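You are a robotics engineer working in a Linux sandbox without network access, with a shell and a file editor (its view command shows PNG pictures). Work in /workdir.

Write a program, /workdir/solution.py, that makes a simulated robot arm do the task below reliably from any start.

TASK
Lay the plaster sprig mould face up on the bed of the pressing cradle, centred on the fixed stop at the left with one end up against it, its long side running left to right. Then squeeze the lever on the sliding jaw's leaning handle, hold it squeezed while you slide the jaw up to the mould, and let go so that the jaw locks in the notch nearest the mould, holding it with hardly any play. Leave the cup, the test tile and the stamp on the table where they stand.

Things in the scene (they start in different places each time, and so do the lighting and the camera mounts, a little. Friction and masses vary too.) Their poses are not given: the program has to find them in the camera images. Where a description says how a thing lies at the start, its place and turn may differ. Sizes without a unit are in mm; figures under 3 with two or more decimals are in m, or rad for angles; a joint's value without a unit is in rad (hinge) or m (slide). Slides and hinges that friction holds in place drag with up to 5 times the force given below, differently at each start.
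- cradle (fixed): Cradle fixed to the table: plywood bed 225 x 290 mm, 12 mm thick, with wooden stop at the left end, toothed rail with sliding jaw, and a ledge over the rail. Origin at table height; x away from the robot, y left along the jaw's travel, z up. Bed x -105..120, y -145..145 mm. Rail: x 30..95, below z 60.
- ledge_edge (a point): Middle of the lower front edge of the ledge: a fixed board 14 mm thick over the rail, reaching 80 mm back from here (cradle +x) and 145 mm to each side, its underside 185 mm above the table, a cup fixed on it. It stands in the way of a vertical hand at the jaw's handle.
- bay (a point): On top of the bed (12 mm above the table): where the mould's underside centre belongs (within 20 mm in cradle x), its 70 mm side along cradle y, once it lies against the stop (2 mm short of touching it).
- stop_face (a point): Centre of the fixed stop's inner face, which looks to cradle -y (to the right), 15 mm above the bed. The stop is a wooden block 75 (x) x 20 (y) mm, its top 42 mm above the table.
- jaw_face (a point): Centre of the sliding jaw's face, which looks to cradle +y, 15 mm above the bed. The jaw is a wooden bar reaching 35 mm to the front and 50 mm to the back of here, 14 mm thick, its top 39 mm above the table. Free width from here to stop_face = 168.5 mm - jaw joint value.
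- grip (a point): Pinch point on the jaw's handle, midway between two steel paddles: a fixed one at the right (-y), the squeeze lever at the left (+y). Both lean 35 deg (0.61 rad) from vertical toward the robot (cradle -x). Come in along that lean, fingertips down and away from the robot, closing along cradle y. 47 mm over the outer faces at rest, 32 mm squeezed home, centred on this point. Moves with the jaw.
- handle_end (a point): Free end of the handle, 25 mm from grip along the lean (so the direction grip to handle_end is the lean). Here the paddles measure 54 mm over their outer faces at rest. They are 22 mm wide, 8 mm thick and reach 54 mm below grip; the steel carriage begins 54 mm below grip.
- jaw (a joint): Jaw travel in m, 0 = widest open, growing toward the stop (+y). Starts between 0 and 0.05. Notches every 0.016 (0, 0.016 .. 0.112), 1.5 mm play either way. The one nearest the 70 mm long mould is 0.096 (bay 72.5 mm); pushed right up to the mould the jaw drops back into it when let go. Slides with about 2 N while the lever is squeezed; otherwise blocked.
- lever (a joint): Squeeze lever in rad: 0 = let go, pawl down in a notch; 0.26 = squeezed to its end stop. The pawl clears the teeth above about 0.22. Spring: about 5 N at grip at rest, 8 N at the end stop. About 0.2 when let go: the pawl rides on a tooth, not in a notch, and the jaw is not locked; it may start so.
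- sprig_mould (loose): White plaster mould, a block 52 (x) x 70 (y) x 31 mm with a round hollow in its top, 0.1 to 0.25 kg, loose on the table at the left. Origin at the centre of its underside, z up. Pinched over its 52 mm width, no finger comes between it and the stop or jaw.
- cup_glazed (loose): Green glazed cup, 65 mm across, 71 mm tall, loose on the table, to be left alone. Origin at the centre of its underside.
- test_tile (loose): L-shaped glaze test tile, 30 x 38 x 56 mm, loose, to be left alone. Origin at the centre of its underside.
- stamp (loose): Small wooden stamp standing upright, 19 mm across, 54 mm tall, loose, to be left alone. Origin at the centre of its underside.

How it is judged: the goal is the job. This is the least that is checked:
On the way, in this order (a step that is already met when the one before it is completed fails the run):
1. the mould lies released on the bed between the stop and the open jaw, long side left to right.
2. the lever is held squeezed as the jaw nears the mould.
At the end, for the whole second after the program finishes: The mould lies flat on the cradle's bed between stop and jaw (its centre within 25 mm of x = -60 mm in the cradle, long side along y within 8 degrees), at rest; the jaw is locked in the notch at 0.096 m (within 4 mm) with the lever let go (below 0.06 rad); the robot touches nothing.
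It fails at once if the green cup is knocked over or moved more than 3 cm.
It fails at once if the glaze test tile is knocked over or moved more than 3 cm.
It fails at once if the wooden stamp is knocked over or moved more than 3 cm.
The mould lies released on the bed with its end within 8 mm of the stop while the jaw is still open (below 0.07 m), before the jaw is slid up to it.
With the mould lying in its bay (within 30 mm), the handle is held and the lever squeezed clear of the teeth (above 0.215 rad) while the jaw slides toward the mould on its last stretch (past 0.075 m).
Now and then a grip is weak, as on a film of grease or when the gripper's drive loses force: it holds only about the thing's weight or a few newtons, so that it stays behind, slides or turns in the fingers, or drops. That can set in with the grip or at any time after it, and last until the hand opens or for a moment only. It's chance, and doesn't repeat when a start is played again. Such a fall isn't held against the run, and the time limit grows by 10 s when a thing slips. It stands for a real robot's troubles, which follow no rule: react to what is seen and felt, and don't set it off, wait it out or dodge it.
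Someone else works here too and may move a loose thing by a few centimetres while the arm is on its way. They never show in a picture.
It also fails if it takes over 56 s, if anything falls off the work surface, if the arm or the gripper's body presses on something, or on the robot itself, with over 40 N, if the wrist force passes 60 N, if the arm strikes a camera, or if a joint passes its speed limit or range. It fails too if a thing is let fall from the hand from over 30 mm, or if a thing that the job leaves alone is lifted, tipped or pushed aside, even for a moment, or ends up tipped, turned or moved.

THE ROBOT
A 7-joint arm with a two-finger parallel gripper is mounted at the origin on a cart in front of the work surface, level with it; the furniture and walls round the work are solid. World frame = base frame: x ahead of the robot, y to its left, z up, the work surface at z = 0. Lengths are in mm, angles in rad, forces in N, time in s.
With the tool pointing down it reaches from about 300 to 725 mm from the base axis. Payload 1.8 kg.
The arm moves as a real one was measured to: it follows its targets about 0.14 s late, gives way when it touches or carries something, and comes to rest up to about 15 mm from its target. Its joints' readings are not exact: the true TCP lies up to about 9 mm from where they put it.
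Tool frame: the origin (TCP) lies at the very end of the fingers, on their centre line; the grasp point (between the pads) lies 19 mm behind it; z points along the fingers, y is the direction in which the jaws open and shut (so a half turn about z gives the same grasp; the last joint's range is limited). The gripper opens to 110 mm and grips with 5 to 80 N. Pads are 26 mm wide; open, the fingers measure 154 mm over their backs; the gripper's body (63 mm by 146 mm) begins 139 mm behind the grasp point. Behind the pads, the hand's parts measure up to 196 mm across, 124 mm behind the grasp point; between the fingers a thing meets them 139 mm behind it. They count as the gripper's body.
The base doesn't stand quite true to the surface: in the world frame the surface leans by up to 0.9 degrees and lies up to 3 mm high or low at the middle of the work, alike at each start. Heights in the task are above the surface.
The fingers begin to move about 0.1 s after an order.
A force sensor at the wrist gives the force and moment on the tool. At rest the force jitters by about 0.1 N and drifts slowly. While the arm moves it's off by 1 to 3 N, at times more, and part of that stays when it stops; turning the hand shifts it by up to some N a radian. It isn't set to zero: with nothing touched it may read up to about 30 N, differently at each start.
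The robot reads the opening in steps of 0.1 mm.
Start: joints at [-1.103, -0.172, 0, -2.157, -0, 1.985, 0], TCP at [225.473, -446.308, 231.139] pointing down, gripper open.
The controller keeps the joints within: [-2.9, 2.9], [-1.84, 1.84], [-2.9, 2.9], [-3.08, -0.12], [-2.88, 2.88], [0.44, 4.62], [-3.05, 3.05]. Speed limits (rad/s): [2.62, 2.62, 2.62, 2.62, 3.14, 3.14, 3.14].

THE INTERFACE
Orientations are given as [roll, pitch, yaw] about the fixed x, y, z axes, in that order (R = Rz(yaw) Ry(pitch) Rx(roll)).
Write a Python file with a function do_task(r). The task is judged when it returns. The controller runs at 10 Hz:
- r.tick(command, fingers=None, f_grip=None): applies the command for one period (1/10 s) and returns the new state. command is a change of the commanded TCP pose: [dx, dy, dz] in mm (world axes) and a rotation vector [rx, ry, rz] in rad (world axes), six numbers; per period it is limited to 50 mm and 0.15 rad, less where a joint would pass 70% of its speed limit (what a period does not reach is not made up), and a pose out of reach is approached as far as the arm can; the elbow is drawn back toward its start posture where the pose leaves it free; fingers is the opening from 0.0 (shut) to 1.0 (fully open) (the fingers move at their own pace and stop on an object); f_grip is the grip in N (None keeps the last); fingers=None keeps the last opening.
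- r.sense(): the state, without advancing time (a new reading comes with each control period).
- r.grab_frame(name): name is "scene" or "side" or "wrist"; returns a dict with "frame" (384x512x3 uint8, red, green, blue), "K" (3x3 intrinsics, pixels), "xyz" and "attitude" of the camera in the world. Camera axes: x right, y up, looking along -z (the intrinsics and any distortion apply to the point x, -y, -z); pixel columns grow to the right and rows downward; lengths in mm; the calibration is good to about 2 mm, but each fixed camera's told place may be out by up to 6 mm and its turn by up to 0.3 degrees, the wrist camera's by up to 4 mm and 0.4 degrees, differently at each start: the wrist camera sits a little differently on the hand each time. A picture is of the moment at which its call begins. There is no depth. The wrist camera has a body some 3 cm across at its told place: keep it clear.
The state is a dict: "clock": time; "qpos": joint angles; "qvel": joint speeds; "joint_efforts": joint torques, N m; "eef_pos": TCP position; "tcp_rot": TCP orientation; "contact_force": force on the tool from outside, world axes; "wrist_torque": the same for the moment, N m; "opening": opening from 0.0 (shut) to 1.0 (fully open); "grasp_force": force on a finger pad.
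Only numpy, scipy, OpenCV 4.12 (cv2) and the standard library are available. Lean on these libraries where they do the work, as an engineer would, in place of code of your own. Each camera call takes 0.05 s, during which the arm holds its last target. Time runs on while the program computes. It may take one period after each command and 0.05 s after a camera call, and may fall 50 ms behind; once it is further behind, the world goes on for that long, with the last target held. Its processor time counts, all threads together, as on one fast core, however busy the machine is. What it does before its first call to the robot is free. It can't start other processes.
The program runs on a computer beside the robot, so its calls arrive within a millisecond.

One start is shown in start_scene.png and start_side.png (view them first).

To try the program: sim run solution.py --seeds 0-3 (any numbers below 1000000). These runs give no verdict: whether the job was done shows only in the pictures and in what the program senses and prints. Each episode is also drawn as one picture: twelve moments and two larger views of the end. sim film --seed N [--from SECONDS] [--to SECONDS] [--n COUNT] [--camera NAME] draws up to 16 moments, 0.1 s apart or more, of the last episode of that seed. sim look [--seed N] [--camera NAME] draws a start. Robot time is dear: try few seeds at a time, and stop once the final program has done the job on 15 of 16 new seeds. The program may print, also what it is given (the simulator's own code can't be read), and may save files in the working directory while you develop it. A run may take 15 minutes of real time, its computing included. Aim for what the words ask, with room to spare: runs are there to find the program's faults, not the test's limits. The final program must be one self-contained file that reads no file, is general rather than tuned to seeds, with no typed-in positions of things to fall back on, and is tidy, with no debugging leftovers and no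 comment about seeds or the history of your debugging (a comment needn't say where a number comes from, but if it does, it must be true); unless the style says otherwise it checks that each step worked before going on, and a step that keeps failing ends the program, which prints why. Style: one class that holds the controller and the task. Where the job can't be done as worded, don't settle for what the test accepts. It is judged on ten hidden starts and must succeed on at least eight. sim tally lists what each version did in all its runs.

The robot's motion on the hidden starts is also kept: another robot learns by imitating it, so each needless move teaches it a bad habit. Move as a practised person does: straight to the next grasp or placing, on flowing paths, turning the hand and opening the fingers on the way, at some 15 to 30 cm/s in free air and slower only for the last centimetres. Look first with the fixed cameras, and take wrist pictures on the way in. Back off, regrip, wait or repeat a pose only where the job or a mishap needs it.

View /workdir/start_scene.png

View /workdir/start_side.png

```bash
cd /workdir; ls -la; sim --help; sim run --help; sim look --help; sim film --help; nproc; python3 -c "import cv2,scipy,numpy;print(cv2.__version__,scipy.__version__,numpy.__version__)"
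```

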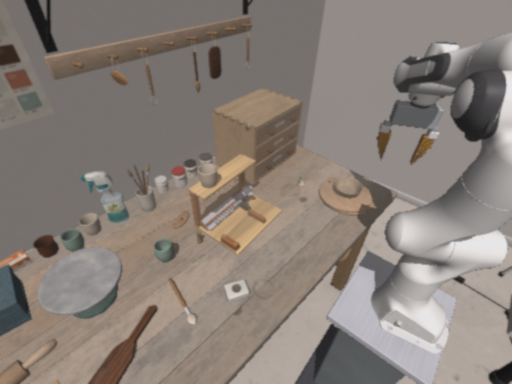

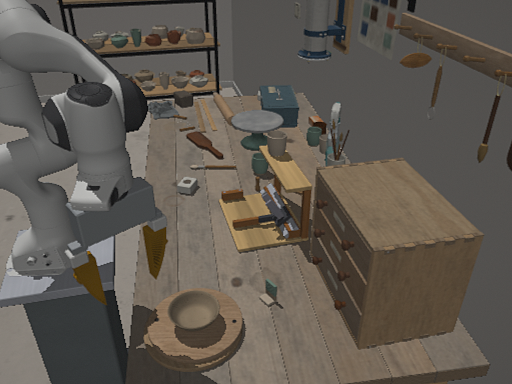

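```text
total 512
drwxr-xr-x  3 agent agent   4096 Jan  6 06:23 .
drwxr-xr-x 23 root  root    4096 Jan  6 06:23 ..
drwxr-xr-x  2 agent agent   4096 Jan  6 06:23 pics
-rw-r--r--  1 agent agent 234391 Jan  1  1970 start_scene.png
-rw-r--r--  1 agent agent 272282 Jan  1  1970 start_side.png
usage: sim [-h] {run,look,film,tally} ...

positional arguments:
  {run,look,film,tally}

options:
  -h, --help            show this help message and exit
usage: sim run [-h] [--seeds SEEDS] [--film] program

positional arguments:
  program

options:
  -h, --help     show this help message and exit
  --seeds SEEDS
  --film
usage: sim look [-h] [--seed SEED] [--camera CAMERA]

options:
  -h, --help       show this help message and exit
  --seed SEED
  --camera CAMERA
usage: sim film [-h] [--seed SEED] [--from START] [--to STOP] [--n N]
                [--camera CAMERA]

options:
  -h, --help       show this help message and exit
  --seed SEED
  --from START
  --to STOP
  --n N
  --camera CAMERA
4
4.12.0 1.16.1 2.3.5
```

```bash
cd /workdir; mkdir -p data; cat > cap.py <<'E'
import numpy as np, pickle, time, os
def do_task(r):
    d={n:r.grab_frame(n) for n in ("scene","side","wrist")}
    d['s']=r.sense()
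    k=len(os.listdir('/workdir/data'))
    pickle.dump(d,open(f'/workdir/data/c{k}.pkl','wb'))
    print(k,d['s'])
    for n in ("scene","side","wrist"): print(n,{a:b for a,b in d[n].items() if a!='frame'})
E
sim run cap.py --seeds 0-1; ls data pics; sim look --seed 2; sim tally
```

```text
seed 0: ran (1.45 s)
  peaks (forces smoothed over 0.04 s; joint_speed as a share of its limit): {'wrist_N': 0.06, 'joint_speed': 0.0}
  printed:
    0 {'clock': 0.15, 'qpos': array([-1.10300834e+00, -1.72350079e-01,  1.71777956e-05, -2.15711209e+00,
           -1.18188120e-06,  1.98515120e+00,  3.21937406e-06]), 'qvel': array([-3.98002456e-03, -1.94175738e-03, -1.33380152e-05, -1.56142686e-03,
            1.69302463e-03, -2.02527717e-03,  1.69390828e-03]), 'joint_efforts': array([-1.30816061e-01, -2.70477889e+01, -2.98093501e-01,  2.50563675e+01,
            7.17253136e-01,  2.62816490e+00, -2.16005558e-02]), 'eef_pos': array([ 225.44976467, -446.25323977,  231.27122606]), 'tcp_rot': array([ 3.14158863e+00, -3.89182064e-04, -1.10299416e+00]), 'contact_force': array([ 2.40871364,  4.62361961, -7.73679886]), 'wrist_torque': array([ 0.1373499 , -0.02193517,  0.04162286]), 'grasp_force': 0.0, 'opening': 1.0004343891402716}
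    scene {'K': array([[285.26798883,   0.        , 251.90947494],
           [  0.        , 285.26798883, 189.36380346],
           [  0.        ,   0.        ,   1.        ]]), 'xyz': array([ 69.30083295, 631.63301727, 813.3306539 ]), 'attitude': array([ 0.86812318,  0.0243192 , -2.52763521])}
    side {'K': array([[469.62281247,   0.        , 252.91834704],
           [  0.        , 469.62281247, 188.28944379],
           [  0.        ,   0.        ,   1.        ]]), 'xyz': array([  271.33297598, -1178.12886697,   894.398271  ]), 'attitude': array([ 1.00045655,  0.01451675, -0.25976256])}
    wrist {'K': array([[304.78379621,   0.        , 258.01789853],
           [  0.        , 304.78379621, 193.96370435],
           [  0.        ,   0.        ,   1.        ]]), 'xyz': array([ 275.57547925, -502.73369881,  453.8058088 ]), 'attitude': array([-2.26951096e-01, -3.52694390e-04, -2.67377083e+00])}
seed 1: ran (1.45 s)
  peaks (forces smoothed over 0.04 s; joint_speed as a share of its limit): {'wrist_N': 0.06, 'joint_speed': 0.0}
  printed:
    1 {'clock': 0.15, 'qpos': array([-1.10300501e+00, -1.72356462e-01,  1.64154000e-05, -2.15711425e+00,
           -1.78740839e-06,  1.98514633e+00,  6.76915455e-06]), 'qvel': array([-2.23524582e-03, -1.67976220e-04,  9.95653933e-04,  4.30786829e-03,
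           -1.82698776e-03,  4.48249871e-03, -4.40567110e-05]), 'joint_efforts': array([-1.25786059e-01, -2.70419915e+01, -2.99098412e-01,  2.50663974e+01,
            7.15261514e-01,  2.62089716e+00, -2.63472438e-02]), 'eef_pos': array([ 225.44988801, -446.25097428,  231.27296932]), 'tcp_rot': array([ 3.14158820e+00, -3.88542577e-04, -1.10299488e+00]), 'contact_force': array([ 0.7437394 , -4.43177678, -1.97509291]), 'wrist_torque': array([ 0.00570228,  0.005848  , -0.0066728 ]), 'grasp_force': 0.0, 'opening': 1.0004343891402716}
    scene {'K': array([[285.26798883,   0.        , 251.90947494],
           [  0.        , 285.26798883, 189.36380346],
           [  0.        ,   0.        ,   1.        ]]), 'xyz': array([ 85.45671804, 650.01955676, 816.07905327]), 'attitude': array([ 0.8673262 ,  0.00861995, -2.47716204])}
    side {'K': array([[469.62281247,   0.        , 252.91834704],
           [  0.        , 469.62281247, 188.28944379],
           [  0.        ,   0.        ,   1.        ]]), 'xyz': array([  288.78465997, -1173.12265661,   917.69610521]), 'attitude': array([ 0.96962274,  0.00361552, -0.24331644])}
    wrist {'K': array([[304.78379621,   0.        , 258.01789853],
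           [  0.        , 304.78379621, 193.96370435],
           [  0.        ,   0.        ,   1.        ]]), 'xyz': array([ 275.57090502, -502.7355797 ,  453.80091063]), 'attitude': array([-2.26951096e-01, -3.52694390e-04, -2.67377083e+00])}
2 run
data:
c0.pkl
c1.pkl

pics:
picture: /workdir/pics/look_1.png
version 1, cap.py: 2 runs, on seeds 0-1; peak wrist force 0 N, highest fall 0 mm, largest shift of a thing to be left alone 0 mm
The program as it stands hasn't run.
```

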